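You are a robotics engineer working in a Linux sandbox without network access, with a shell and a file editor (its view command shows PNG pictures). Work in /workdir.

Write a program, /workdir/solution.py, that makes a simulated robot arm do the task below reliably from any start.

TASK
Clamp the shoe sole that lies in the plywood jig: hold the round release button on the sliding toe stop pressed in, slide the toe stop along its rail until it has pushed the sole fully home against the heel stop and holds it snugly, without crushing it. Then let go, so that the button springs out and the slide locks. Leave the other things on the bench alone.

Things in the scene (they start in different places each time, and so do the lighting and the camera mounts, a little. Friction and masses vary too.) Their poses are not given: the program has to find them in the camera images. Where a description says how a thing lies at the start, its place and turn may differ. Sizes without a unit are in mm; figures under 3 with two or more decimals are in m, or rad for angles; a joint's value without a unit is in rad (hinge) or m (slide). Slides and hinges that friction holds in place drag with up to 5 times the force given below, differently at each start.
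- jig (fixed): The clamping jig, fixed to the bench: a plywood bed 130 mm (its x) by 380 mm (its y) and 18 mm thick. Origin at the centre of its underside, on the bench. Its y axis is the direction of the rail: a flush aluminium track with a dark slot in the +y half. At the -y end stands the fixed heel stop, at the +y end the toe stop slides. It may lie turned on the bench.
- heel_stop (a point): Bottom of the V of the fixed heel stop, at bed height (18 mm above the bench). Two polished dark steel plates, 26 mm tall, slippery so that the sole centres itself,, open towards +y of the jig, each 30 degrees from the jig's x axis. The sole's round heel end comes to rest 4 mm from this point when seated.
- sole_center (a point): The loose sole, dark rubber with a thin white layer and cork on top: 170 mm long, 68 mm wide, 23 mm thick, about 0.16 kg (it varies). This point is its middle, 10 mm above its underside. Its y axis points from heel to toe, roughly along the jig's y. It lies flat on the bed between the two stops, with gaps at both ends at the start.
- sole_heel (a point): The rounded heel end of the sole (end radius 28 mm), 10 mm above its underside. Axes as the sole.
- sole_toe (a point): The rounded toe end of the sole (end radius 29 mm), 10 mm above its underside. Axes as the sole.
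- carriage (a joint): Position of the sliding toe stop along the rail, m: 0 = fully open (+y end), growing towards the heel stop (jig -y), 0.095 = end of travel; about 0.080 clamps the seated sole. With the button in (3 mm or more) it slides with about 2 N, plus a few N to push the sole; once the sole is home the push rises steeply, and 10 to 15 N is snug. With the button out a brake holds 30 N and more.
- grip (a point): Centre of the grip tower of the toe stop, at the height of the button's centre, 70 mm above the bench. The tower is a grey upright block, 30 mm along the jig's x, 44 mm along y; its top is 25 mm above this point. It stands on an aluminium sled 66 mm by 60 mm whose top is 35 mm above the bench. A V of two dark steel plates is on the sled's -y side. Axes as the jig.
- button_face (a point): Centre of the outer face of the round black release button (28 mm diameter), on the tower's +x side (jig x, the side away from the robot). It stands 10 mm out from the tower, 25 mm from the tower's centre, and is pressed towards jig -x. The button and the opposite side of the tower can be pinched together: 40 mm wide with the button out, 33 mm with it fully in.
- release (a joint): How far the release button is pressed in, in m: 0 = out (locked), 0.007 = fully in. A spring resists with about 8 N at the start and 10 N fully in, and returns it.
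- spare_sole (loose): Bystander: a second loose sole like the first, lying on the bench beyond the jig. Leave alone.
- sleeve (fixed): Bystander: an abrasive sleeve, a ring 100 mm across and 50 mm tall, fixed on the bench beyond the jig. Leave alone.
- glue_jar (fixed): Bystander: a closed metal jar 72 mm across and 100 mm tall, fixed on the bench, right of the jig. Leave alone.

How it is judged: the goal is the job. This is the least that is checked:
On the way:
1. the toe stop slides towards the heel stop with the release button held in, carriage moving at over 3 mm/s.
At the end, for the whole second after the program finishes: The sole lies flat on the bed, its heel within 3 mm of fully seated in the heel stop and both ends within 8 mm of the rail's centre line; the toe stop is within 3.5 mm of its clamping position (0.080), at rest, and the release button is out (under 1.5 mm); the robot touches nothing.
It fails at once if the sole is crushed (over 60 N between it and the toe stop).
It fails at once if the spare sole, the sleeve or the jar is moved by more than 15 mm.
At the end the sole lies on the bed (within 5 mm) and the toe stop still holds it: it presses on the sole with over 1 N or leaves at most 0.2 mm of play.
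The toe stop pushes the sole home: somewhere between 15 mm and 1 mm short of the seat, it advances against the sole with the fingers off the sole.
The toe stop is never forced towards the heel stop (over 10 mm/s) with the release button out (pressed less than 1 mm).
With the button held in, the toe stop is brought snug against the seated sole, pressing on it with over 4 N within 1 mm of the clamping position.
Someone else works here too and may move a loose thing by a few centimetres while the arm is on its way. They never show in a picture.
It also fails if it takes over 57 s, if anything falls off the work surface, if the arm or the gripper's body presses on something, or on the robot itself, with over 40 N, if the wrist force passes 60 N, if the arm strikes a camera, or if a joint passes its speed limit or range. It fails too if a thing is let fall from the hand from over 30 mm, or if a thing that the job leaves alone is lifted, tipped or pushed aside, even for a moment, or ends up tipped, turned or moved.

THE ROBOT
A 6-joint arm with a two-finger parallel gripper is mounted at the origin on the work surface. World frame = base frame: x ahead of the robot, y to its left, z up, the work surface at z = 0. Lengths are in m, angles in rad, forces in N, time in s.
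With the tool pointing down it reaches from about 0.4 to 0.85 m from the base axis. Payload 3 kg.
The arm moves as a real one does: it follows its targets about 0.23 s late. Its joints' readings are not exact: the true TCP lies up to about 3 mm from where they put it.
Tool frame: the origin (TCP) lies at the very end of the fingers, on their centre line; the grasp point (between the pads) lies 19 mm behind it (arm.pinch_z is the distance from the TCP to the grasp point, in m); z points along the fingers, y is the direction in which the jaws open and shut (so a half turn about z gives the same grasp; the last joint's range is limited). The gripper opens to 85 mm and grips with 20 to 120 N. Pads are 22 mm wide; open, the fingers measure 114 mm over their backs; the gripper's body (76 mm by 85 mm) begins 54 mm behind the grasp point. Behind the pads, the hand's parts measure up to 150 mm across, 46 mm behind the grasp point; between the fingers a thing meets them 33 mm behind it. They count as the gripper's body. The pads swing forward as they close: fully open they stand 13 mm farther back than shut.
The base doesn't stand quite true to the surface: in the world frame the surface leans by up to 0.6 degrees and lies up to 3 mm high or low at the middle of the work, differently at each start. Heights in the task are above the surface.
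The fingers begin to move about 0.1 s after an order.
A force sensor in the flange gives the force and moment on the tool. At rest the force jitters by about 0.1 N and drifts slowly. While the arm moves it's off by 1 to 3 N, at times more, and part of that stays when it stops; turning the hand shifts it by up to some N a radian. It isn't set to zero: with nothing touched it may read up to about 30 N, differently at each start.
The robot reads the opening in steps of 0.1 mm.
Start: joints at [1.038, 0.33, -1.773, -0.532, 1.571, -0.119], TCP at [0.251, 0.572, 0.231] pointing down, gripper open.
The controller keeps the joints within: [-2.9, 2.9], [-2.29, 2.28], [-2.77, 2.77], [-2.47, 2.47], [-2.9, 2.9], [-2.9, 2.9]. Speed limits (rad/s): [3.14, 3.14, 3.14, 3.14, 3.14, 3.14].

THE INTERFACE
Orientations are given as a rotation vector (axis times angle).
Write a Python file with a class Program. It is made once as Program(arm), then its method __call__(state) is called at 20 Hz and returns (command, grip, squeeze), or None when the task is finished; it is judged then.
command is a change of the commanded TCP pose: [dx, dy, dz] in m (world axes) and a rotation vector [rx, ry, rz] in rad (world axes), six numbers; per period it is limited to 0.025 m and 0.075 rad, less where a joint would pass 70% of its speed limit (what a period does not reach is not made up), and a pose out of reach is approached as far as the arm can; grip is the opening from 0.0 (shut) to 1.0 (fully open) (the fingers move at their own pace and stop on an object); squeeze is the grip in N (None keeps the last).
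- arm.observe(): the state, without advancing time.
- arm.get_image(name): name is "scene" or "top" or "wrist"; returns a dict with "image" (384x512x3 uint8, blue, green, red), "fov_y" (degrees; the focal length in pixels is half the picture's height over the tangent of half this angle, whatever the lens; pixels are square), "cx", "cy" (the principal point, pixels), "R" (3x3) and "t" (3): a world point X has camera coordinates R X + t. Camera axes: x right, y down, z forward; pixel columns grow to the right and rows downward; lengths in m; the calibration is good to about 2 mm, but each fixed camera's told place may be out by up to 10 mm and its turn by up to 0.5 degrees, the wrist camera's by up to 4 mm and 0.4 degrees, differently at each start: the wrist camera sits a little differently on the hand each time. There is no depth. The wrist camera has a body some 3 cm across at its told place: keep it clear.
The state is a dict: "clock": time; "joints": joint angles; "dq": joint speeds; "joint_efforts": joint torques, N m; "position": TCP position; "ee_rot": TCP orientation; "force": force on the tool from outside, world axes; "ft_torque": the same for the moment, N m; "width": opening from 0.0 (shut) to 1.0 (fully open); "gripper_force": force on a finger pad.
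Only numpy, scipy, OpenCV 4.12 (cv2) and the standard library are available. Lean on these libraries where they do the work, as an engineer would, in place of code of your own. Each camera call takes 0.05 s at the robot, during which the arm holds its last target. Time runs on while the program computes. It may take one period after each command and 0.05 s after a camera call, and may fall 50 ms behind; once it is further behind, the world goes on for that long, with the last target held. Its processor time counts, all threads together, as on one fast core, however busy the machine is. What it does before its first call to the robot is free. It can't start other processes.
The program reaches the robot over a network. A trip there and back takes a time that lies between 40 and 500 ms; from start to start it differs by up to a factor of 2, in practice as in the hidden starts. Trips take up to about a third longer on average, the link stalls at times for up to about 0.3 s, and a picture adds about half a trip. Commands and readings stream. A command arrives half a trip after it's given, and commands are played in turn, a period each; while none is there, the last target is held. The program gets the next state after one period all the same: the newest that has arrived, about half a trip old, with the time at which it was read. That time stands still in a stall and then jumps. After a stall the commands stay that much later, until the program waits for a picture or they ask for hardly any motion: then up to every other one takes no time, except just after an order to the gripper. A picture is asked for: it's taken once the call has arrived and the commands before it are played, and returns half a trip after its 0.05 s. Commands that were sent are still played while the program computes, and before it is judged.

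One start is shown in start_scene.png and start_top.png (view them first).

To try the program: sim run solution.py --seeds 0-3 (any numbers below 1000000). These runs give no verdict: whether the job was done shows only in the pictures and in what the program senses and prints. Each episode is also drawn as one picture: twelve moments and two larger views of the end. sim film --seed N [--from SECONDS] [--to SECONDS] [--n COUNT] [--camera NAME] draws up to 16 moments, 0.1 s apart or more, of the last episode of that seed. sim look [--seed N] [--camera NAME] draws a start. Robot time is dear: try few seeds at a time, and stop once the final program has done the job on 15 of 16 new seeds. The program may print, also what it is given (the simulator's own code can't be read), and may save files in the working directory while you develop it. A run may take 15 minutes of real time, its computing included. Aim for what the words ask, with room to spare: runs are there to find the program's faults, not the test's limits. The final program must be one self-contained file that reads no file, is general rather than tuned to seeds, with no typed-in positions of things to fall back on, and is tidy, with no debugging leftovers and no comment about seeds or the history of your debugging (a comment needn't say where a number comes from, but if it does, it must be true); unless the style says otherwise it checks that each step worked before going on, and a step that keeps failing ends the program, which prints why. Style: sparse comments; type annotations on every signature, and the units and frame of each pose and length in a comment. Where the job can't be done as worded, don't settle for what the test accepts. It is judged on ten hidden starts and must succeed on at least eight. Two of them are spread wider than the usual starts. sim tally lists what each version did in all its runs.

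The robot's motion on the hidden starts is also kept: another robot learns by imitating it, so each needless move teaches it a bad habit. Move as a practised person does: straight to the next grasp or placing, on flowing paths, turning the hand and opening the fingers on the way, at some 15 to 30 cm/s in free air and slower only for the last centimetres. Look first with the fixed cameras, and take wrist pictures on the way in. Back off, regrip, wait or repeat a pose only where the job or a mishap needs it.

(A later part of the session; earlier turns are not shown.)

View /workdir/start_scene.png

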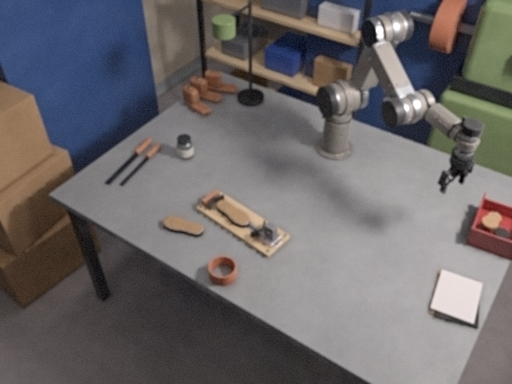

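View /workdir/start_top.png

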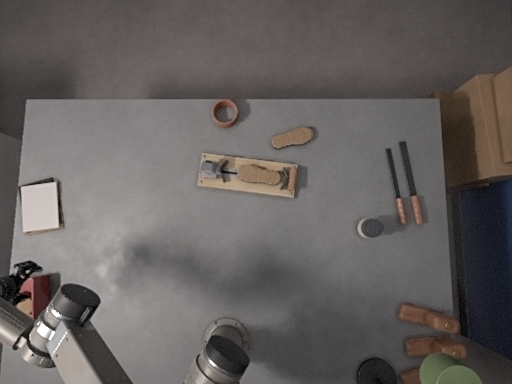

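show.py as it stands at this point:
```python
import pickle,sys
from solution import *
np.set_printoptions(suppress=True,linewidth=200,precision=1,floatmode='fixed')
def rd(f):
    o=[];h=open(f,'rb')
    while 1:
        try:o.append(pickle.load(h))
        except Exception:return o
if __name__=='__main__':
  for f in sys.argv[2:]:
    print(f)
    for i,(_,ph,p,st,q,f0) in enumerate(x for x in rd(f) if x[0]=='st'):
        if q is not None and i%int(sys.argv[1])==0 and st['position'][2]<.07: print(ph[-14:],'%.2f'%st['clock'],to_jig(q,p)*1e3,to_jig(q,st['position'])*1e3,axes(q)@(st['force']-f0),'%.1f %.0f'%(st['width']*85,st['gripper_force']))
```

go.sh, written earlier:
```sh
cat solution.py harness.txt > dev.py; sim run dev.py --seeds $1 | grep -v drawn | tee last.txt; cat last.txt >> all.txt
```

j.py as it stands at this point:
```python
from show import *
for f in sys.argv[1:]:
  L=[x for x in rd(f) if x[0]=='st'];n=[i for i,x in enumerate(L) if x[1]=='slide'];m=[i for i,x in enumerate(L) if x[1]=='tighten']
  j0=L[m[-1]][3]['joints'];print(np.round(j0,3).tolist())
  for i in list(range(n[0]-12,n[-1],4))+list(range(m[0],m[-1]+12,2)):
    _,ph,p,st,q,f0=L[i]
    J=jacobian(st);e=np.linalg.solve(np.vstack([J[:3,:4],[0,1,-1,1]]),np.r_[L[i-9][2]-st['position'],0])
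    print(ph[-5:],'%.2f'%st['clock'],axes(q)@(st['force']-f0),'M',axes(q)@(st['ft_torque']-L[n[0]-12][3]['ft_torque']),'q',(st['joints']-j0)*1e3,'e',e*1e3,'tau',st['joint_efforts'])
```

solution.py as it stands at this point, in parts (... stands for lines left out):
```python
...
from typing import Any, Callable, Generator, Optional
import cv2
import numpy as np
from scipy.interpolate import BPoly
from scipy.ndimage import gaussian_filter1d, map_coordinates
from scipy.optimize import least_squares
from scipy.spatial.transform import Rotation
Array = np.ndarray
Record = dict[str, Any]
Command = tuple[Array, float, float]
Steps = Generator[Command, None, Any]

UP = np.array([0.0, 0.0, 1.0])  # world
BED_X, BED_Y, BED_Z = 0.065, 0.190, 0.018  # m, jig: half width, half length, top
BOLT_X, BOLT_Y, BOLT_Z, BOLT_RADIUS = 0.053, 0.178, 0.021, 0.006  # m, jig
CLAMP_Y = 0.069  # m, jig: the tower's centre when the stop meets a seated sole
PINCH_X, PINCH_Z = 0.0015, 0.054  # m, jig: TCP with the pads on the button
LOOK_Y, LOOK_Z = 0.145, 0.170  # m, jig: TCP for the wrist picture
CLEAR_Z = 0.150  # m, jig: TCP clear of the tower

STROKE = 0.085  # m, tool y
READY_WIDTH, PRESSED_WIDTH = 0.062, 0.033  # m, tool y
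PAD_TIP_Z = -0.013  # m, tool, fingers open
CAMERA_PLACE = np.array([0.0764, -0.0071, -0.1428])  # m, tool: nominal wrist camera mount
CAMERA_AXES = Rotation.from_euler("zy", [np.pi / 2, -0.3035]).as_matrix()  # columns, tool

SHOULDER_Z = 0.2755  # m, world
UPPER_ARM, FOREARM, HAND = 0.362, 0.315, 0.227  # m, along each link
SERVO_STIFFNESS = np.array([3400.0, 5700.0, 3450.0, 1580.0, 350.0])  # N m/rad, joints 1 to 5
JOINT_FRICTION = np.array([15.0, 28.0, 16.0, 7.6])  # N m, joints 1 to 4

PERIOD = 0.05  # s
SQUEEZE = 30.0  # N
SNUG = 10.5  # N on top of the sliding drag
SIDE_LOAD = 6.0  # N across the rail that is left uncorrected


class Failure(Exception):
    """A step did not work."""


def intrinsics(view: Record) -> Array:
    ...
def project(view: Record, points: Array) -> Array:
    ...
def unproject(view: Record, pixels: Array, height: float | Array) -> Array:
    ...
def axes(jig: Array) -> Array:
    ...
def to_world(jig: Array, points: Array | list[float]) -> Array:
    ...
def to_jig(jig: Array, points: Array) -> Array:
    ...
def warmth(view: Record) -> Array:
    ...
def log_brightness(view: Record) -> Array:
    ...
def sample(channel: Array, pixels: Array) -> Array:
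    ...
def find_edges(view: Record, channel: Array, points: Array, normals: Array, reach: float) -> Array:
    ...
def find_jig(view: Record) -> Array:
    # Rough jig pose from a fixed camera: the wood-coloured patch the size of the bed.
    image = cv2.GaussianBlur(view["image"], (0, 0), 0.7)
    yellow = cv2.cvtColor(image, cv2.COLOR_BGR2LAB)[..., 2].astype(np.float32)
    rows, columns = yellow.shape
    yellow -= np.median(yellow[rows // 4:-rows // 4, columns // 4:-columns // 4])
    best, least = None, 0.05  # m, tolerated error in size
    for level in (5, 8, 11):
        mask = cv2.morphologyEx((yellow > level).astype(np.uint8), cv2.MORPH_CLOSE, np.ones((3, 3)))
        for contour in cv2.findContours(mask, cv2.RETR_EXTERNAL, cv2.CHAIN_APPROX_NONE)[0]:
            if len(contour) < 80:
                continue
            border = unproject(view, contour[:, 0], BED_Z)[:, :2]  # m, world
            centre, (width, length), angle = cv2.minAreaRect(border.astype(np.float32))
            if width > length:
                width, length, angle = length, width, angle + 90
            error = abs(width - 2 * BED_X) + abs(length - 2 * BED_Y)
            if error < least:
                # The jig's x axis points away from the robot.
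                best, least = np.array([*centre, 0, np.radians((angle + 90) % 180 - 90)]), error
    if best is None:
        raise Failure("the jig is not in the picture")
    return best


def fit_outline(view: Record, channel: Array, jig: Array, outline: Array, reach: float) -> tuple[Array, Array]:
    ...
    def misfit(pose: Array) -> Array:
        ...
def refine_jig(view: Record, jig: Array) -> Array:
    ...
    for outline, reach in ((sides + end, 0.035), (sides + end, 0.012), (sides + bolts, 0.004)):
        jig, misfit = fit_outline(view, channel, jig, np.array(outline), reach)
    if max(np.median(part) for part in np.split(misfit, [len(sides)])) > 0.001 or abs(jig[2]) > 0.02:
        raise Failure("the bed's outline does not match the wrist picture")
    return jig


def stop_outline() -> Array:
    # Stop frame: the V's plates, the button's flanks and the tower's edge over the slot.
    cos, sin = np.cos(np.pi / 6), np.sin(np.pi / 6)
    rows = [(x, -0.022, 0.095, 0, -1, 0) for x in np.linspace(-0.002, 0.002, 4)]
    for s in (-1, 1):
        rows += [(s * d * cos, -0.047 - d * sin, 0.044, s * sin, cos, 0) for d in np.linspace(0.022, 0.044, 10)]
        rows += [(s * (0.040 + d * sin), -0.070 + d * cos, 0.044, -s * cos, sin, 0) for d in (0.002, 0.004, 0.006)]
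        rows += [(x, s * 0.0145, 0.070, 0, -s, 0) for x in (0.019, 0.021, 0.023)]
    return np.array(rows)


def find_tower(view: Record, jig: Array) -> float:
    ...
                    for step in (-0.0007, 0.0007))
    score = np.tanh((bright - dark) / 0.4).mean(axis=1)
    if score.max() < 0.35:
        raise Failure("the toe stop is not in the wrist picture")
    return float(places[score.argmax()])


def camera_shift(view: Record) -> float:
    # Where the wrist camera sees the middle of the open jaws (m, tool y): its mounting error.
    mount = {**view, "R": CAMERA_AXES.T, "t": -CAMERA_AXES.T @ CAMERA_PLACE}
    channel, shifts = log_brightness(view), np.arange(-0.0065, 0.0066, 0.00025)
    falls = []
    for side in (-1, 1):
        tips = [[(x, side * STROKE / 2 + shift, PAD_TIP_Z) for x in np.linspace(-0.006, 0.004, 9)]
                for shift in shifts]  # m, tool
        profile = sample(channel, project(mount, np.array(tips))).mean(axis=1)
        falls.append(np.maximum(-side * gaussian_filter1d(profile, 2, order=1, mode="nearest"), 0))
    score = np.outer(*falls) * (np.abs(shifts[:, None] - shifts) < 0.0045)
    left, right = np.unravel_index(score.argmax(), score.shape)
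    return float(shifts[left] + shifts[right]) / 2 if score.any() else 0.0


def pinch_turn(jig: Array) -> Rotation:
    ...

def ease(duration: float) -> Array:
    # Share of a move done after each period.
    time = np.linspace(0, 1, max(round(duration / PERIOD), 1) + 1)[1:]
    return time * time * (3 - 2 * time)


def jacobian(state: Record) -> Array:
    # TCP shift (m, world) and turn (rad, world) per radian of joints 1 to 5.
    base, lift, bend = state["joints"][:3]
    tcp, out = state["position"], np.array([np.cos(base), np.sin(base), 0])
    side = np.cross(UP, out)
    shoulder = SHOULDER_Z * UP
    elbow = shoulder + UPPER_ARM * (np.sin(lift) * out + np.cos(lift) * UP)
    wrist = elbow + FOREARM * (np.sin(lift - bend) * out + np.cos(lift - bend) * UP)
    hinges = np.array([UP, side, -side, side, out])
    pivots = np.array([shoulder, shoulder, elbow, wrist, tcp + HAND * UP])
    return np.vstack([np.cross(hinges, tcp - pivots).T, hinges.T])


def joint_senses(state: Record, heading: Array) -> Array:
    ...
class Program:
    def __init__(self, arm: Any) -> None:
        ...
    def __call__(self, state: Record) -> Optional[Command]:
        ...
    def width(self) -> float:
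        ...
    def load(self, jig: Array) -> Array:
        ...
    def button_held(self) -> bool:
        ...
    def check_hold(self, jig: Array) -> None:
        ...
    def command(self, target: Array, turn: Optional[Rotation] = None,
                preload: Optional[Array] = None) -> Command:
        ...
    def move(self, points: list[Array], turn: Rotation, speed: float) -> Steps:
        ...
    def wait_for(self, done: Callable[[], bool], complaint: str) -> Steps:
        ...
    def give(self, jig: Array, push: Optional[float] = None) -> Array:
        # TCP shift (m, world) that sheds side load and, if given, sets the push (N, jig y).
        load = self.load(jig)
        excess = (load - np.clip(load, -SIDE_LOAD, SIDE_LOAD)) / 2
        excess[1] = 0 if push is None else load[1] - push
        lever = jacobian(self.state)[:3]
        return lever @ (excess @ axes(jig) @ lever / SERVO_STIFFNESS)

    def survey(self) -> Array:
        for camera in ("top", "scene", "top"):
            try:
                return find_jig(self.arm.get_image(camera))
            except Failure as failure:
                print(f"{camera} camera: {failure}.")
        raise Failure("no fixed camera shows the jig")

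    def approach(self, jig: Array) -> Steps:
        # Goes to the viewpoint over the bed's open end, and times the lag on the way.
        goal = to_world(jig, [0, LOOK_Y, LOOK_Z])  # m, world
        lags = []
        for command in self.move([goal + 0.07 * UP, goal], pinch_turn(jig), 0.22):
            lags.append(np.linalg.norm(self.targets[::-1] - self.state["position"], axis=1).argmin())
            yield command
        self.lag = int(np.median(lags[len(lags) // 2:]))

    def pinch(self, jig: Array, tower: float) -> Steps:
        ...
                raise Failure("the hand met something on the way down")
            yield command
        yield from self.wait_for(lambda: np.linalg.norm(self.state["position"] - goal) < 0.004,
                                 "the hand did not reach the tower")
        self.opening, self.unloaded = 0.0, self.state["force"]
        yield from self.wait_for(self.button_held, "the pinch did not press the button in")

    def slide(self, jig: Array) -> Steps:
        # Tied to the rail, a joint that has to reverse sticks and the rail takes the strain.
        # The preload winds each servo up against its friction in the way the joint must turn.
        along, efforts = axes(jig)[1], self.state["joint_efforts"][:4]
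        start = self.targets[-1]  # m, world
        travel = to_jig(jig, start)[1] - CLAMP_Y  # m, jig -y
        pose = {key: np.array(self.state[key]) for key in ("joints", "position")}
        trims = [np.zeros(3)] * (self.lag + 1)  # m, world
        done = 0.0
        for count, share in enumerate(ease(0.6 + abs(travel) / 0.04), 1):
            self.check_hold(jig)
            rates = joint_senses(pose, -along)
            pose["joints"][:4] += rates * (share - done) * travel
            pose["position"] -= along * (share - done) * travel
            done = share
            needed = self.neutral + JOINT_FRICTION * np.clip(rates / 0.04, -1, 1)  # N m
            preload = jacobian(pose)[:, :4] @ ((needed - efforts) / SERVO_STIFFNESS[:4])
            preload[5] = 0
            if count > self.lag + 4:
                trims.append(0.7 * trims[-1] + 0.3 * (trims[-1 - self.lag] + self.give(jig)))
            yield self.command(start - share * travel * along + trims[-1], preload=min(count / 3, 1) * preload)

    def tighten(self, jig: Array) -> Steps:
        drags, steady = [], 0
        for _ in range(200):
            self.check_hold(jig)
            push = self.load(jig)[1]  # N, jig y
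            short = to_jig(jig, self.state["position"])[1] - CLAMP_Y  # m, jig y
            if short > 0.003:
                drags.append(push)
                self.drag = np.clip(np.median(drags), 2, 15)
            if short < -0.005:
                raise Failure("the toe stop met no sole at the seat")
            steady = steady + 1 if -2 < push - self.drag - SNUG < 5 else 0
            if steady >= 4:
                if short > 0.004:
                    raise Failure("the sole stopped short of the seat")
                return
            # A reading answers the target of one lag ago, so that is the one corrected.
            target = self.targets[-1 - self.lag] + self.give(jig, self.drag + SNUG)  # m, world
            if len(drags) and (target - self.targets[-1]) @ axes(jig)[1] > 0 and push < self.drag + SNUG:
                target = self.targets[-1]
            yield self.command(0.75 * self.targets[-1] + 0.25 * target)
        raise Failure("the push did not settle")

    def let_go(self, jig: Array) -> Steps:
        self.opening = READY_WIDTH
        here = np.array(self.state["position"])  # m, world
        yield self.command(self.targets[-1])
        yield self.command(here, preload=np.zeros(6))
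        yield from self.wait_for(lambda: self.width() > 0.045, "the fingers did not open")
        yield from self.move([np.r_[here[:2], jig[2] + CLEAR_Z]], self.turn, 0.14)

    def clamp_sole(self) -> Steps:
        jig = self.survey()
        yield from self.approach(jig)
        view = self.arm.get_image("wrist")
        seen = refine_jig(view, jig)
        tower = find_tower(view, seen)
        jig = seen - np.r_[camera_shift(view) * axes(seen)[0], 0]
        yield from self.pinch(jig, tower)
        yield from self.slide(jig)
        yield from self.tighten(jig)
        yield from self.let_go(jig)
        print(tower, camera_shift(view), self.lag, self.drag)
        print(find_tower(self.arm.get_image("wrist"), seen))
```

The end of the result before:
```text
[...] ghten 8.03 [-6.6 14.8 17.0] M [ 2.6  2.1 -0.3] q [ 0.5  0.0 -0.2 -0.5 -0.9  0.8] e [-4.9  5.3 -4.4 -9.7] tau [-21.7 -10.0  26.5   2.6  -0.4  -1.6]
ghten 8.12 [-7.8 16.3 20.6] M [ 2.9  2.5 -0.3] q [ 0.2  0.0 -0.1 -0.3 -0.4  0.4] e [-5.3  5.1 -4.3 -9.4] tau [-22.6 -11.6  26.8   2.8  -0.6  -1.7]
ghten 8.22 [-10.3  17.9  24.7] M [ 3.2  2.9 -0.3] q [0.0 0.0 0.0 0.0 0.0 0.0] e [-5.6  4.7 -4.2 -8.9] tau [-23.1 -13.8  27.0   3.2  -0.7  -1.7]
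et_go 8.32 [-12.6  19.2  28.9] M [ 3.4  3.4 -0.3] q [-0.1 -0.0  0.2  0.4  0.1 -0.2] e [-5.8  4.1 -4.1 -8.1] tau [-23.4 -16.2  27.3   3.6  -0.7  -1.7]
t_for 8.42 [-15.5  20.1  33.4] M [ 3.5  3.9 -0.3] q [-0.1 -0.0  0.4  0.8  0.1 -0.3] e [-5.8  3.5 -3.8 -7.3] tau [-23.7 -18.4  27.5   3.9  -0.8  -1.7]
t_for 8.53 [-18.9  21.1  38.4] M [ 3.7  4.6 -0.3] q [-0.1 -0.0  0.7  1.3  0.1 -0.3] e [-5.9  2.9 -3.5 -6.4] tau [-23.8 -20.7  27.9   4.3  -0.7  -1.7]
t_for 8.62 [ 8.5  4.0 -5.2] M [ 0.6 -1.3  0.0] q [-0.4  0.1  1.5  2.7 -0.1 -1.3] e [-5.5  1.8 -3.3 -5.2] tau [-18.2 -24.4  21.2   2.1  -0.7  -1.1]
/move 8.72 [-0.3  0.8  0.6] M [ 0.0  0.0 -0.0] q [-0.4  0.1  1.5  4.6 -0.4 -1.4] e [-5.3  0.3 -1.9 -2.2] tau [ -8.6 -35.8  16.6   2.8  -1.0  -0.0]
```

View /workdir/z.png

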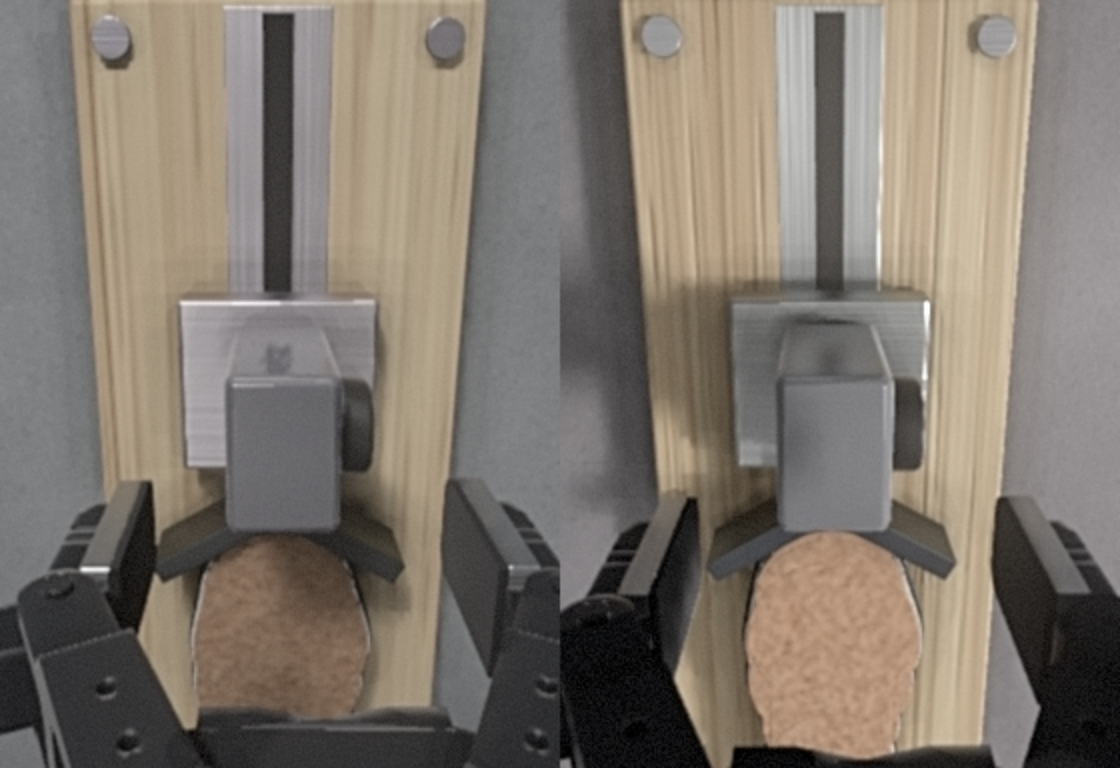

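```bash
cd /workdir; python3 - <<'E'
s=open('solution.py').read()
def cut(a,b,new):
    global s
    i=s.index(a);j=s.index(b,i) if b else len(s);s=s[:i]+new+s[j:]
def rep(a,b):
    global s
    assert a in s,a;s=s.replace(a,b)
rep("SIDE_LOAD = 6.0  # N across the rail that is left uncorrected\n","PUSH_STIFFNESS = 8e3  # N/m, jig y: the arm pushing on the seated sole\n")
rep("FOREARM, HAND = 0.362, 0.315, 0.227","FOREARM = 0.362, 0.315")
rep(", 350.0])  # N m/rad, joints 1 to 5","])  # N m/rad, joints 1 to 4")
rep("0.0015, 0.054","0.001, 0.054")
rep("            if error < least:","            if error < least and centre[0] > 0 and 0.25 < np.hypot(*centre) < 1.0:")
cut("def jacobian","class Program",'''def jacobian(joints: Array, tcp: Array) -> Array:
    # Shift (m, world) and turn (rad, world) of the TCP (m, world) per radian of joints 1 to 4.
    base, lift, bend = joints[:3]
    out = np.array([np.cos(base), np.sin(base), 0])
    side = np.cross(UP, out)
    shoulder = SHOULDER_Z * UP  # m, world, as are the next two
    elbow = shoulder + UPPER_ARM * (np.sin(lift) * out + np.cos(lift) * UP)
    wrist = elbow + FOREARM * (np.sin(lift - bend) * out + np.cos(lift - bend) * UP)
    hinges = np.array([UP, side, -side, side])
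    return np.vstack([np.cross(hinges, tcp - [shoulder, shoulder, elbow, wrist]).T, hinges.T])


''')
cut("def stop_outline","def camera_shift",'''def vee_outline() -> Array:
    # Stop frame: front, end and back edges of the V's two plates.
    cos, sin = np.cos(np.pi / 6), np.sin(np.pi / 6)
    front = [(d * cos, -0.047 - d * sin, 0.044, sin, cos, 0) for d in np.linspace(0.030, 0.044, 8)]
    end = [(0.040 + d * sin, -0.070 + d * cos, 0.044, -cos, sin, 0) for d in (0.002, 0.004, 0.006)]
    back = [(0.044 - d * cos, -0.063 + d * sin, 0.020, -sin, -cos, 0) for d in np.linspace(0.003, 0.018, 5)]
    plate = np.array(front + end + back)
    return np.vstack([plate, plate * [-1, 1, 1, -1, 1, 1]])


def button_outline() -> Array:
    # Stop frame: the part of the button's flanks that shows only when it is out.
    return np.array([(x, s * 0.0145, 0.070, 0, -s, 0) for s in (-1, 1) for x in (0.019, 0.021, 0.023)])


def contrast(view: Record, jig: Array, outline: Array, places: Array) -> Array:
    # How well (-1 to 1) an outline (stop frame) matches at each place of the tower (m, jig y).
    channel, points = log_brightness(view), outline[:, :3] + places[:, None, None] * [0, 1, 0]
    bright, dark = (sample(channel, project(view, to_world(jig, points + step * outline[:, 3:])))
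                    for step in (-0.0008, 0.0008))
    return np.tanh((bright - dark) / 0.4).mean(axis=1)


def find_tower(view: Record, jig: Array) -> float:
    # Place of the tower's centre along the rail (m, jig y).
    places = np.arange(0.04, BED_Y, 0.0002)
    score = contrast(view, jig, np.vstack([vee_outline(), button_outline()]), places)
    if score.max() < 0.3:
        raise Failure("the toe stop is not in the wrist picture")
    return float(places[score.argmax()])


''')
cut("    def give(","    def survey","")
cut("    def slide(",None,'''    def slide(self, jig: Array) -> Steps:
        # Tied to the rail, a joint that has to reverse sticks and the rail takes the strain.
        # The preload winds each servo up against its friction in the way the joint must turn.
        joints, efforts = self.state["joints"][:4], self.state["joint_efforts"][:4]
        start, heading = self.targets[-1], -axes(jig)[1]  # m, world; unit, world
        travel = max(to_jig(jig, start)[1] - CLAMP_Y, 0) + 0.0007  # m, along the heading
        for count, share in enumerate(ease(0.6 + travel / 0.04), 1):
            self.check_hold(jig)
            target = start + share * travel * heading  # m, world
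            lever = jacobian(joints, target)
            rates = np.linalg.solve(np.vstack([lever[:3], [0, 1, -1, 1]]), np.r_[heading, 0])  # rad/m
            joints = joints + rates * ((target - self.targets[-1]) @ heading)
            needed = self.neutral + JOINT_FRICTION * np.clip(rates / 0.04, -1, 1)  # N m
            preload = np.r_[lever[:5] @ ((needed - efforts) / SERVO_STIFFNESS), 0]  # m and rad, world
            yield self.command(target, preload=min(count / 3, 1) * preload)

    def tighten(self, jig: Array) -> Steps:
        heading, drags, steady = -axes(jig)[1], [], 0
        for _ in range(160):
            self.check_hold(jig)
            push = self.load(jig)[1]  # N, jig y
            short = to_jig(jig, self.state["position"])[1] - CLAMP_Y  # m, jig y
            if short < -SEAT_TOLERANCE:
                raise Failure("the toe stop met no sole at the seat")
            if short > 0.002 and len(drags) < self.lag:
                drags.append(push)
                self.drag = np.clip(np.median(drags), 2, 15)
            missing = self.drag + SNUG - push  # N
            steady = steady + 1 if missing < 2.5 else 0
            if steady >= 3:
                if short > SEAT_TOLERANCE:
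                    raise Failure("the sole stopped short of the seat")
                return
            # A reading answers the target of one lag ago: count what is already under way.
            under_way = (self.targets[-1] - self.targets[-1 - self.lag]) @ heading  # m, along the heading
            step = np.clip(0.4 * (missing / PUSH_STIFFNESS - under_way), 0, 0.003 * PERIOD)
            yield self.command(self.targets[-1] + step * heading)
        raise Failure("the push did not build up")

    def let_go(self, jig: Array) -> Steps:
        # The push stays on until the button is out and the brake has taken over.
        self.opening = READY_WIDTH
        for _ in range(3):
            yield self.command(self.targets[-1])
        here = np.array(self.state["position"])  # m, world
        yield self.command(here, preload=np.zeros(6))
        yield from self.wait_for(lambda: self.width() > 0.043, "the fingers did not open")
        yield from self.move([np.r_[here[:2], jig[2] + CLEAR_Z]], self.turn, 0.15)

    def look(self, jig: Array) -> tuple[Array, float, float]:
        # Jig pose as the wrist camera sees it, the tower (m, jig y), the camera's error (m, tool y).
        for _ in range(3):
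            view = self.arm.get_image("wrist")
            try:
                seen = refine_jig(view, jig)
                return seen, find_tower(view, seen), camera_shift(view)
            except Failure as failure:
                print(f"wrist camera: {failure}.")
        raise Failure("the wrist camera cannot place the toe stop")

    def check_locked(self, seen: Array) -> None:
        view = self.arm.get_image("wrist")
        tower = find_tower(view, seen)  # m, jig y
        if abs(tower - CLAMP_Y) > SEAT_TOLERANCE:
            raise Failure("the toe stop is not at its clamping position")
        if contrast(view, seen, button_outline(), tower + np.linspace(-0.002, 0.002, 11)).max() < 0.15:
            raise Failure("the button did not spring out")

    def attempt(self, rough: Array) -> Steps:
        seen, tower, shift = self.look(rough)
        jig = seen - np.r_[shift * axes(seen)[0], 0]
        try:
            yield from self.pinch(jig, tower)
            yield from self.slide(jig)
            yield from self.tighten(jig)
        except Failure:
            yield from self.let_go(jig)
            raise
        yield from self.let_go(jig)
        self.check_locked(seen)

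    def clamp_sole(self) -> Steps:
        rough = self.survey()
        for number in (1, 2):
            yield from self.approach(rough)
            try:
                yield from self.attempt(rough)
                print("The sole is clamped.")
                return
            except Failure as failure:
                print(f"Attempt {number}: {failure}.")
        raise Failure("the sole could not be clamped in two attempts")
''')
rep("PINCH_X, PINCH_Z =","SEAT_TOLERANCE = 0.0035  # m, jig y\nPINCH_X, PINCH_Z =")
rep("        lags = []\n","        self.opening, lags = STROKE, []\n")
rep("self.lag = int(np","self.lag = self.lag or int(np")
open('solution.py','w').write(s)
E
cat > sc.py <<'E'
from show import *
import glob
O=np.vstack([vee_outline(),button_outline()]);pl=np.arange(.04,.19,.0002)
def sc(v,q):
    s=contrast(v,q,O,pl);y=pl[s.argmax()];return 'y %.1f s %.2f/%.2f b %.2f'%(y*1e3,s.max(),s[abs(pl-y)>.004].max(),contrast(v,q,button_outline(),y+np.linspace(-.002,.002,11)).max())
ims=[]
for f in sys.argv[1:]:
    R=rd(f);I=[x for x in R if x[0]=='img'];W=[x[2] for x in I if x[1]=='wrist'];q0=find_jig(I[0][2]);q=refine_jig(W[0],q0)
    print(f[-13:],q*[1e3,1e3,1e3,57.3],'rough',(q0-q)[:2]*1e3,'shift %.1f'%(camera_shift(W[0])*1e3),*[sc(v,q)+' |' for v in W])
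    L=[x for x in R if x[0]=='st' and x[4] is not None];F=lambda k:np.array([axes(q)@(x[3]['force']-x[5]) for x in L if k in x[1] and x[3]['width']*85<34])
    try:
        a=F('slide');b=np.vstack([a[16:],F('tighten'),F('let_go')]);t=[x for x in L if 'tighten' in x[1]]
        print('     pinch',a[2],'worst',b[np.linalg.norm(b[:,[0,2]],axis=1).argmax()],'drag %.1f'%np.median(F('tighten')[:6,1]),'end',F('let_go')[-3],'y %.1f'%(to_jig(q,t[-1][3]['position'])[1]*1e3),'tighten %.1fs'%(len(t)/20))
    except Exception as e: print('    ',e)
    ims.append(np.vstack([W[0]['image'][90:,160:352],W[-1]['image'][120:,160:352]]))
ims+=[ims[0]*0]*(-len(ims)%8)
cv2.imwrite('m.png',np.vstack([np.hstack(ims[i:i+8]) for i in range(0,len(ims),8)]))
E
python3 sc.py data/r_*; sh go.sh 5-10;python3 sc.py $(grep -o '/workdir/data/r_.*pkl' last.txt)
```

View /workdir/m.png

```text
138812786.pkl [564.9  -1.9  -2.7 -16.6] rough [-5.7  4.0] shift -0.6 y 127.4 s 0.48/0.12 b 0.55 |
     all the input array dimensions except for the concatenation axis must match exactly, but along dimension 1, the array at index 0 has size 3 and the array at index 1 has size 0
148669365.pkl [599.9 143.6  -1.5  -8.8] rough [-1.1 -1.8] shift 0.6 y 148.4 s 0.61/0.11 b 0.64 |
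     index 2 is out of bounds for axis 0 with size 0
502653106.pkl [564.9  -1.9  -2.7 -16.6] rough [-5.7  4.0] shift -0.6 y 127.4 s 0.48/0.12 b 0.55 | y 68.8 s 0.35/0.10 b 0.63 |
     pinch [ 2.9 -1.6 21.8] worst [-16.8   9.3  20.3] drag 6.4 end [-8.3 15.7  7.0] y 69.7 tighten 1.6s
161723651.pkl [479.6  -5.6  -0.0  18.1] rough [-4.7 19.4] shift -3.1 y 135.6 s 0.63/0.17 b 0.73 | y 69.4 s 0.41/0.10 b 0.71 |
     pinch [27.4 -1.4  2.6] worst [-20.3  21.1  40.3] drag 7.7 end [-17.4  20.6  36.2] y 69.1 tighten 1.2s
seed 5: ran (11.14 s)
  peaks (forces smoothed over 0.04 s; joint_speed as a share of its limit): {'wrist_N': 39.17, 'joint_speed': 0.22}
  printed:
    /workdir/data/r_1799216238800795826.pkl
    The sole is clamped.
seed 6: ran (11.55 s)
  peaks (forces smoothed over 0.04 s; joint_speed as a share of its limit): {'wrist_N': 46.15, 'joint_speed': 0.24}
  printed:
    /workdir/data/r_1799216239183615913.pkl
    Attempt 1: the toe stop is jammed.
    Attempt 2: the toe stop is jammed.
    Giving up: the sole could not be clamped in two attempts.
seed 7: ran (12.15 s)
  peaks (forces smoothed over 0.04 s; joint_speed as a share of its limit): {'wrist_N': 27.31, 'joint_speed': 0.23}
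  printed:
    /workdir/data/r_1799216239211776971.pkl
    The sole is clamped.
seed 8: ran (12.17 s)
  peaks (forces smoothed over 0.04 s; joint_speed as a share of its limit): {'wrist_N': 22.06, 'joint_speed': 0.34}
  printed:
    /workdir/data/r_1799216239210487951.pkl
    The sole is clamped.
seed 9: ran (10.59 s)
  peaks (forces smoothed over 0.04 s; joint_speed as a share of its limit): {'wrist_N': 24.16, 'joint_speed': 0.29}
  printed:
    /workdir/data/r_1799216247071477673.pkl
    The sole is clamped.
seed 10: ran (12.66 s)
  peaks (forces smoothed over 0.04 s; joint_speed as a share of its limit): {'wrist_N': 44.75, 'joint_speed': 0.22}
  printed:
    /workdir/data/r_1799216247180334446.pkl
    The sole is clamped.
6 run
800795826.pkl [599.9 143.6  -1.5  -8.8] rough [-1.1 -1.8] shift 0.6 y 148.4 s 0.61/0.11 b 0.64 | y 69.4 s 0.38/0.17 b 0.83 |
     pinch [17.3 -4.1 10.7] worst [ 27.6  17.0 -23.5] drag 7.1 end [ 27.6  16.7 -23.1] y 69.8 tighten 0.9s
183615913.pkl [599.6 -22.0   3.4  -5.0] rough [-3.0  1.3] shift 0.9 y 132.2 s 0.55/0.31 b 0.40 | y 132.4 s 0.54/0.28 b 0.40 |
     all the input array dimensions except for the concatenation axis must match exactly, but along dimension 1, the array at index 0 has size 0 and the array at index 2 has size 3
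211776971.pkl [541.5   7.3   2.5 -10.8] rough [-0.0  2.6] shift -1.5 y 129.0 s 0.58/0.13 b 0.64 | y 69.6 s 0.43/0.16 b 0.63 |
     pinch [-1.0 -4.1 22.9] worst [ 13.2  17.0 -17.7] drag 8.0 end [ 13.2  17.0 -17.7] y 69.1 tighten 2.1s
210487951.pkl [496.4 111.2  -1.8  11.5] rough [ 3.2 -0.1] shift -1.6 y 146.6 s 0.56/0.16 b 0.52 | y 68.6 s 0.38/0.18 b 0.69 |
     pinch [ 1.3 -2.9 21.5] worst [ 6.1  7.0 -5.4] drag 7.6 end [ 4.4 18.0 -3.4] y 68.5 tighten 2.5s
071477673.pkl [654.1  58.3  -3.7  11.2] rough [9.4 4.4] shift 1.4 y 149.0 s 0.52/0.08 b 0.43 | y 68.4 s 0.38/0.08 b 0.66 |
     pinch [22.5  1.1  6.3] worst [ 13.4   3.1 -13.0] drag 5.3 end [-8.9 18.9 -0.5] y 68.2 tighten 0.2s
180334446.pkl [566.4 -99.6  -2.0 -14.0] rough [4.3 5.2] shift -3.0 y 138.6 s 0.47/0.14 b 0.55 | y 68.8 s 0.31/0.09 b 0.62 |
     pinch [41.9  5.9 -7.4] worst [ 18.2  15.6 -11.8] drag 7.1 end [ 17.8  15.7 -11.7] y 69.2 tighten 2.1s
```

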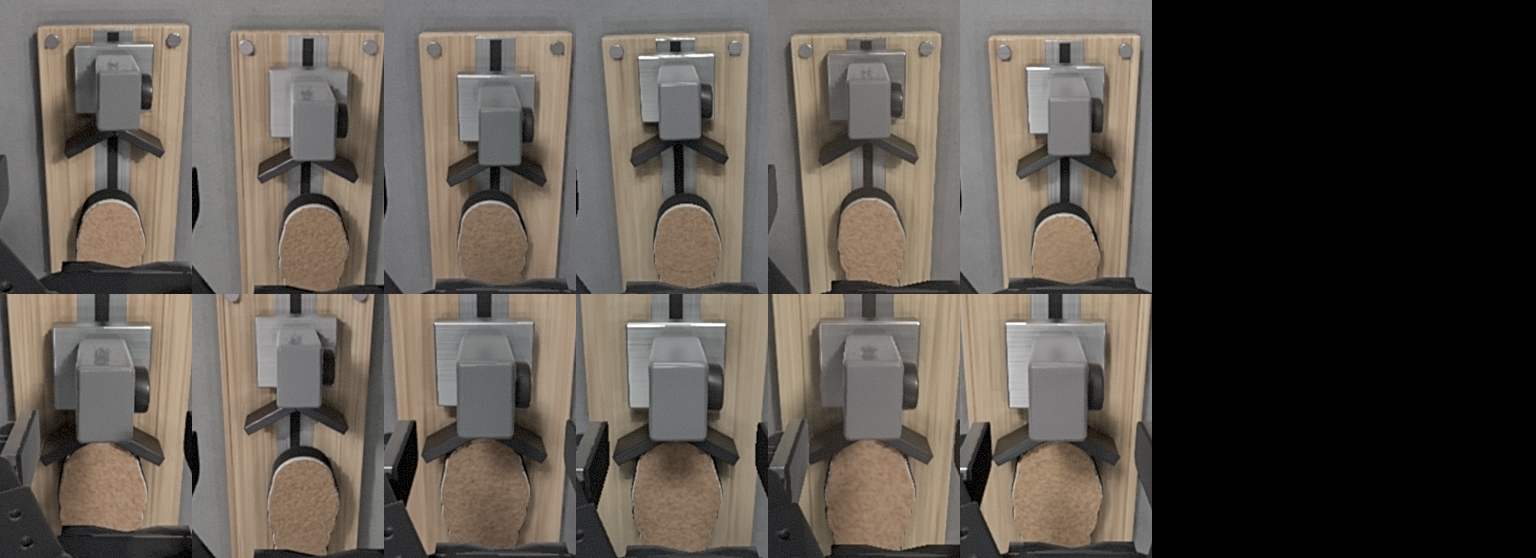

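```bash
cd /workdir; python3 show.py 1 data/*183615913.pkl | head -36; python3 show.py 2 data/*180334446.pkl | head -24;python3 show.py 2 data/*071477673.pkl | tail -22; python3 j.py data/*800795826.pkl
```

```text
data/r_1799216239183615913.pkl
pinch/wait_for 4.70 [  1.0 132.2  54.0] [  3.0 132.6  65.4] [ 0.5 -1.2  0.1] 62.0 0
pinch/wait_for 4.75 [  1.0 132.2  54.0] [  2.6 132.6  62.0] [ 0.1 -1.4  0.6] 62.0 0
pinch/wait_for 4.80 [  1.0 132.2  54.0] [  2.3 132.5  59.6] [ 0.9 -0.7  0.1] 62.0 0
pinch/wait_for 4.84 [  1.0 132.2  54.0] [  2.1 132.5  58.2] [ 1.3 -0.3 -0.2] 62.0 0
pinch/wait_for 4.89 [  1.0 132.2  54.0] [  1.9 132.5  57.0] [0.0 0.0 0.0] 62.0 0
pinch/wait_for 4.95 [  1.0 132.2  54.0] [  1.8 132.4  56.2] [-0.1 -0.4  0.3] 62.0 0
pinch/wait_for 4.99 [  1.0 132.2  54.0] [  1.7 132.4  55.7] [-0.5 -0.8  0.1] 62.0 0
pinch/wait_for 5.05 [  1.0 132.2  54.0] [  1.6 132.4  55.4] [-0.5 -0.4  0.4] 62.0 0
pinch/wait_for 5.10 [  1.0 132.2  54.0] [  1.5 132.4  55.1] [-0.2 -0.5  0.2] 62.0 0
pinch/wait_for 5.15 [  1.0 132.2  54.0] [  1.4 132.4  55.0] [-0.2 -0.4 -0.3] 62.0 0
pinch/wait_for 5.20 [  1.0 132.2  54.0] [  1.4 132.4  54.9] [-0.3 -0.7  0.1] 60.7 0
pinch/wait_for 5.25 [  1.0 132.2  54.0] [  1.3 132.4  54.8] [-0.2 -0.9  0.1] 53.8 0
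pinch/wait_for 5.30 [  1.0 132.2  54.0] [  1.9 132.4  55.3] [ 9.0 -1.2  8.7] 46.5 5
pinch/wait_for 5.34 [  1.0 132.2  54.0] [  2.2 132.5  55.6] [ 9.5 -0.7 10.0] 40.3 5
attempt/let_go 5.40 [  1.0 132.2  54.0] [  3.0 132.4  56.4] [58.6  4.7  2.6] 32.3 34
attempt/let_go 5.45 [  1.0 132.2  54.0] [  3.2 132.2  56.5] [45.6  6.2 -8.1] 32.3 34
attempt/let_go 5.50 [  1.0 132.2  54.0] [  3.2 132.2  56.5] [44.9  6.2 -7.7] 32.3 34
attempt/let_go 5.55 [  3.2 132.2  56.5] [  3.2 132.2  56.5] [44.4  6.1 -7.6] 32.3 34
et_go/wait_for 5.60 [  3.2 132.2  56.5] [  3.2 132.2  56.5] [44.1  5.9 -7.9] 32.3 34
et_go/wait_for 5.66 [  3.2 132.2  56.5] [  3.2 132.2  56.5] [44.6  5.7 -7.7] 32.3 34
et_go/wait_for 5.70 [  3.2 132.2  56.5] [  3.0 132.2  56.3] [ 26.4   5.4 -12.0] 33.6 13
et_go/wait_for 5.76 [  3.2 132.2  56.5] [  2.8 132.2  56.0] [ 7.1  0.9 -6.2] 41.8 4
pt/let_go/move 5.80 [  3.2 132.2  58.4] [  2.7 132.1  55.9] [ 6.2 -0.1 -6.3] 47.9 3
pt/let_go/move 5.84 [  3.2 132.2  63.4] [  2.7 132.2  55.9] [-0.7 -0.1  0.3] 54.0 0
pt/let_go/move 5.90 [  3.2 132.2  71.1] [  2.5 132.1  55.7] [0.0 0.1 0.2] 61.4 0
pt/let_go/move 5.95 [  3.2 132.2  80.8] [  1.6 132.0  54.7] [ 0.1  0.4 -0.7] 62.0 0
pt/let_go/move 6.00 [  3.2 132.2  91.7] [  0.8 131.9  53.9] [-0.3 -0.0 -0.6] 62.0 0
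pt/let_go/move 6.05 [  3.2 132.2 103.3] [  0.3 131.8  53.4] [0.0 0.2 0.2] 62.0 0
pt/let_go/move 6.09 [  3.2 132.2 114.8] [ -0.0 131.8  53.0] [-0.5 -0.5  0.3] 62.0 0
pt/let_go/move 6.16 [  3.2 132.2 125.8] [  0.0 131.8  53.3] [ 0.2 -0.2 -0.7] 62.0 0
pt/let_go/move 6.20 [  3.2 132.2 135.4] [  0.2 131.8  55.1] [-0.1 -0.2 -0.6] 62.0 0
pt/let_go/move 6.25 [  3.2 132.2 143.1] [  0.8 131.9  59.5] [-0.5  0.4  0.0] 62.0 0
pt/let_go/move 6.30 [  3.2 132.2 148.2] [  1.5 132.0  65.9] [ 0.1 -0.1 -1.1] 62.0 0
pinch/wait_for 8.42 [  1.0 132.4  54.0] [  0.4 135.9  64.1] [-0.3  0.7  1.1] 62.0 0
pinch/wait_for 8.47 [  1.0 132.4  54.0] [  0.5 135.3  61.0] [-0.8 -0.4  0.7] 62.0 0
data/r_1799216247180334446.pkl
pinch/wait_for 4.90 [  1.0 138.6  54.0] [  2.8 139.1  63.8] [-0.6  1.2 -0.8] 62.0 0
pinch/wait_for 5.01 [  1.0 138.6  54.0] [  2.1 139.0  58.5] [ 0.0  0.6 -0.1] 62.0 0
pinch/wait_for 5.10 [  1.0 138.6  54.0] [  1.8 138.9  56.5] [-0.7  0.1 -0.0] 62.0 0
pinch/wait_for 5.21 [  1.0 138.6  54.0] [  1.6 138.9  55.5] [-1.0 -0.1 -0.0] 62.0 0
pinch/wait_for 5.30 [  1.0 138.6  54.0] [  1.4 138.9  55.1] [-0.2 -0.4  0.2] 62.0 0
pinch/wait_for 5.41 [  1.0 138.6  54.0] [  1.6 138.8  55.1] [10.0  1.2  6.6] 50.2 5
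pinch/wait_for 5.50 [  1.0 138.6  54.0] [  2.3 138.9  55.8] [10.6  0.1 11.0] 36.5 5
attempt/slide 5.60 [  1.0 138.2  54.0] [  3.2 138.5  56.6] [43.5  6.0 -7.6] 32.4 33
attempt/slide 5.69 [  1.0 137.2  54.0] [  3.2 138.5  56.6] [41.7  6.0 -7.3] 32.4 33
attempt/slide 5.80 [  1.0 135.5  54.0] [  3.2 138.4  56.6] [41.6  5.7 -7.1] 32.4 33
attempt/slide 5.89 [  1.0 133.2  54.0] [  3.3 138.3  56.6] [38.9  6.2 -6.1] 32.4 33
attempt/slide 6.00 [  1.0 130.4  54.0] [  3.4 137.7  56.5] [27.2  6.5 -1.9] 32.4 34
attempt/slide 6.10 [  1.0 127.2  54.0] [  3.6 137.3  56.5] [13.5  6.0 -1.0] 32.4 34
attempt/slide 6.19 [  1.0 123.6  54.0] [  3.6 136.5  56.6] [14.3  6.3 -5.1] 32.4 34
attempt/slide 6.29 [  1.0 119.7  54.0] [  3.5 134.4  56.6] [15.7  6.6 -7.8] 32.4 33
attempt/slide 6.40 [  1.0 115.6  54.0] [  3.5 131.7  56.6] [15.8  7.5 -8.3] 32.4 33
attempt/slide 6.50 [  1.0 111.2  54.0] [  3.5 128.6  56.6] [15.8  6.7 -8.2] 32.4 33
attempt/slide 6.60 [  1.0 106.8  54.0] [  3.5 125.2  56.6] [16.3  6.9 -8.1] 32.4 33
attempt/slide 6.69 [  1.0 102.3  54.0] [  3.5 121.8  56.6] [15.8  6.7 -8.6] 32.4 33
attempt/slide 6.80 [ 1.0 97.9 54.0] [  3.5 117.5  56.6] [15.9  6.9 -9.0] 32.4 33
attempt/slide 6.89 [ 1.0 93.5 54.0] [  3.4 113.7  56.5] [15.2  7.4 -8.5] 32.4 33
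attempt/slide 7.00 [ 1.0 89.2 54.0] [  3.4 109.0  56.5] [14.7  7.1 -8.4] 32.4 33
attempt/slide 7.10 [ 1.0 85.2 54.0] [  3.4 104.6  56.5] [14.3  6.6 -8.5] 32.4 33
attempt/slide 6.64 [ 1.0 92.7 54.0] [  2.9 112.6  56.4] [ 9.8  4.4 -9.7] 32.3 35
attempt/slide 6.75 [ 1.0 88.5 54.0] [  2.9 107.6  56.4] [  9.1   4.2 -10.4] 32.3 35
attempt/slide 6.84 [ 1.0 84.6 54.0] [  2.9 103.4  56.4] [ 8.3  4.2 -9.2] 32.3 35
attempt/slide 6.93 [ 1.0 80.9 54.0] [ 2.9 99.2 56.4] [ 8.3  3.7 -8.6] 32.3 35
attempt/slide 7.04 [ 1.0 77.6 54.0] [ 2.8 94.4 56.4] [ 7.1  4.0 -8.7] 32.3 35
attempt/slide 7.14 [ 1.0 74.7 54.0] [ 2.8 90.2 56.5] [ 6.5  4.6 -7.3] 32.3 35
attempt/slide 7.24 [ 1.0 72.3 54.0] [ 2.8 86.1 56.4] [ 3.3  5.4 -3.3] 32.3 36
attempt/slide 7.34 [ 1.0 70.4 54.0] [ 2.9 82.2 56.4] [0.8 4.2 1.1] 32.3 37
attempt/slide 7.45 [ 1.0 69.1 54.0] [ 2.8 77.6 56.5] [ 6.7  4.8 -9.5] 32.3 35
attempt/slide 7.55 [ 1.0 68.4 54.0] [ 2.8 74.3 56.5] [ 3.3  5.1 -7.8] 32.3 35
ttempt/tighten 7.65 [ 1.0 68.3 54.0] [ 2.8 71.6 56.5] [ 1.3  4.3 -6.7] 32.3 35
ttempt/tighten 7.73 [ 1.0 68.3 54.0] [ 2.8 69.5 56.5] [ 1.0  5.3 -5.2] 32.3 36
ttempt/tighten 7.83 [ 1.0 68.3 54.0] [ 2.9 68.2 56.5] [-3.9 14.3 -3.4] 32.3 36
attempt/let_go 7.93 [ 1.0 68.3 54.0] [ 2.9 68.1 56.5] [-7.0 17.4 -1.3] 32.3 37
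attempt/let_go 8.04 [ 2.9 68.1 56.5] [ 2.9 68.1 56.5] [-8.5 18.7 -0.5] 32.3 37
et_go/wait_for 8.14 [ 2.9 68.1 56.5] [ 2.9 68.1 56.5] [-9.3 19.4 -0.3] 32.3 37
et_go/wait_for 8.24 [ 2.9 68.1 56.5] [ 3.1 67.0 56.8] [ 7.7  4.0 -7.3] 40.6 4
pt/let_go/move 8.34 [ 2.9 68.1 63.4] [ 3.2 65.6 57.2] [-0.8  0.2 -0.7] 55.3 0
pt/let_go/move 8.44 [ 2.9 68.1 80.7] [ 2.1 65.4 56.3] [-1.1  0.4 -2.3] 62.0 0
pt/let_go/move 8.54 [  2.9  68.1 103.2] [ 2.4 65.1 56.3] [-1.0  0.2 -0.8] 62.0 0
pt/let_go/move 8.64 [  2.9  68.1 125.8] [ 2.5 64.9 57.5] [-0.6  1.0 -1.5] 62.0 0
pt/let_go/move 8.74 [  2.9  68.1 143.1] [ 2.6 64.8 63.6] [-0.6  0.5 -1.7] 62.0 0
Traceback (most recent call last):
  File "/workdir/j.py", line 4, in <module>
    j0=L[m[-1]][3]['joints'];print(np.round(j0,3).tolist())
         ~^^^^
IndexError: list index out of range
```

```bash
cd /workdir; cat > tx.py <<'E'
from show import *
import glob
def tower_x(view,jig,tower,y0,y1):
    xs=np.arange(-.021,.02101,.0001);ys=tower+np.linspace(y0,y1,25)
    px=project(view,to_world(jig,np.stack(np.broadcast_arrays(xs,ys[:,None],.093),-1)))
    im=np.log(cv2.GaussianBlur(view['image'].astype(np.float32),(0,0),.7)+30)
    g=np.linalg.norm([gaussian_filter1d(sample(im[...,c],px),3,axis=1,order=1,mode='nearest') for c in range(3)],axis=0)
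    g=np.sqrt(g).mean(0)
    l=xs[:120][g[:120].argmax()];r=xs[-120:][g[-120:].argmax()]
    s=g[:-300]+g[300:]
    return np.array([l,r,(l+r)/2,xs[150+s.argmax()]]),cv2.remap(view['image'],px.astype(np.float32),None,1)
ims=[]
for f,px in [(f,1.5) for f in sorted(glob.glob('data/r_*'))[2:4]]+[(f,1.) for f in sorted(glob.glob('data/r_*'))[4:10]]:
    R=rd(f);I=[x for x in R if x[0]=='img'];W=[x[2] for x in I if x[1]=='wrist'];q=refine_jig(W[0],find_jig(I[0][2]))
    L=[x for x in R if x[0]=='st' and x[3]['width']*85<33];F=axes(q)@(L[2][3]['force']-L[2][5])
    o=[];row=[]
    for v in (W[0],W[-1]):
        y=find_tower(v,q);t,im=tower_x(v,q,y,-.019,.019);o+=[np.round(t*1e3,2).tolist(),'h%.0f'%((-v['R'].T@v['t'])[2]*1e3-143)];row.append(cv2.resize(im,None,fx=1.5,fy=4))
    ims.append(np.hstack(row));print('fx %.0f'%(F[0]+25*(px-1)),*o)
cv2.imwrite('z.png',np.vstack(ims))
E
python3 tx.py
```

View /workdir/z.png

```text
fx 15 [-13.8, 15.9, 1.05, 1.1] h182 [-14.2, 16.0, 0.9, 0.9] h119
fx 40 [-11.8, 16.8, 2.5, 1.7] h187 [-13.5, 16.6, 1.55, 1.6] h122
fx 17 [-12.9, 15.8, 1.45, 0.6] h185 [-12.7, 15.9, 1.6, 0.9] h121
fx 45 [-15.2, 16.6, 0.7, 1.7] h182 [-13.6, 16.6, 1.5, 1.5] h177
fx 1 [-14.7, 15.6, 0.45, 0.5] h190 [-14.7, 15.7, 0.5, 0.5] h120
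fx -1 [-14.9, 15.4, 0.25, 0.2] h183 [-15.2, 14.9, -0.15, -0.2] h124
fx 22 [-12.3, 16.3, 2.0, 1.3] h183 [-12.6, 16.1, 1.75, 1.1] h117
fx 42 [-13.7, 16.5, 1.4, 1.4] h180 [-13.5, 16.7, 1.6, 1.6] h117
```

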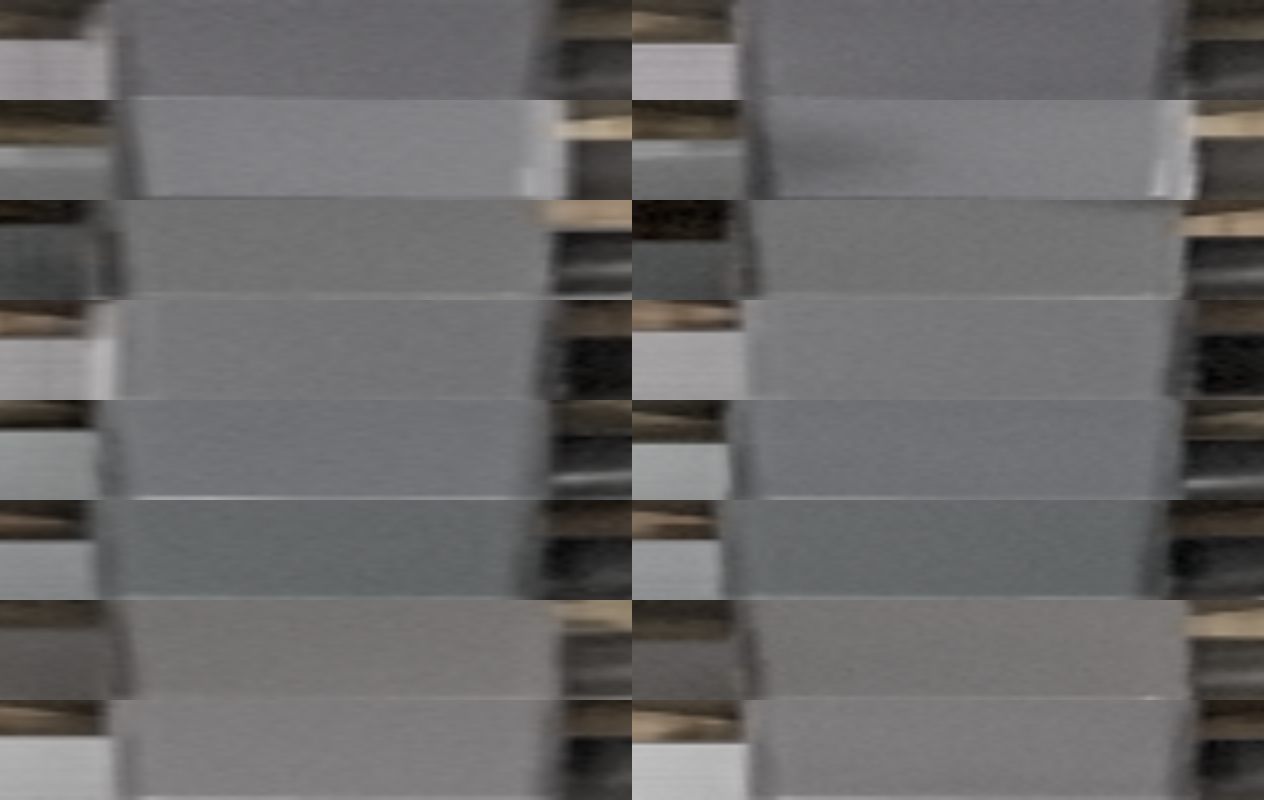

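```bash
cd /workdir; sed -i "s/x\[1\]=='slide'/'slide' in x[1]/; s/x\[1\]=='tighten'/'tighten' in x[1]/; s/range(n\[0\]-12,n\[-1\],4)/range(n[0]-24,n[-1],4)/" j.py; python3 j.py data/*071477673.pkl data/*800795826.pkl
```

```text
[0.077, 0.743, -1.821, -0.999, 1.576, -1.691]
Traceback (most recent call last):
  File "/workdir/j.py", line 7, in <module>
    J=jacobian(st);e=np.linalg.solve(np.vstack([J[:3,:4],[0,1,-1,1]]),np.r_[L[i-9][2]-st['position'],0])
TypeError: jacobian() missing 1 required positional argument: 'tcp'
```

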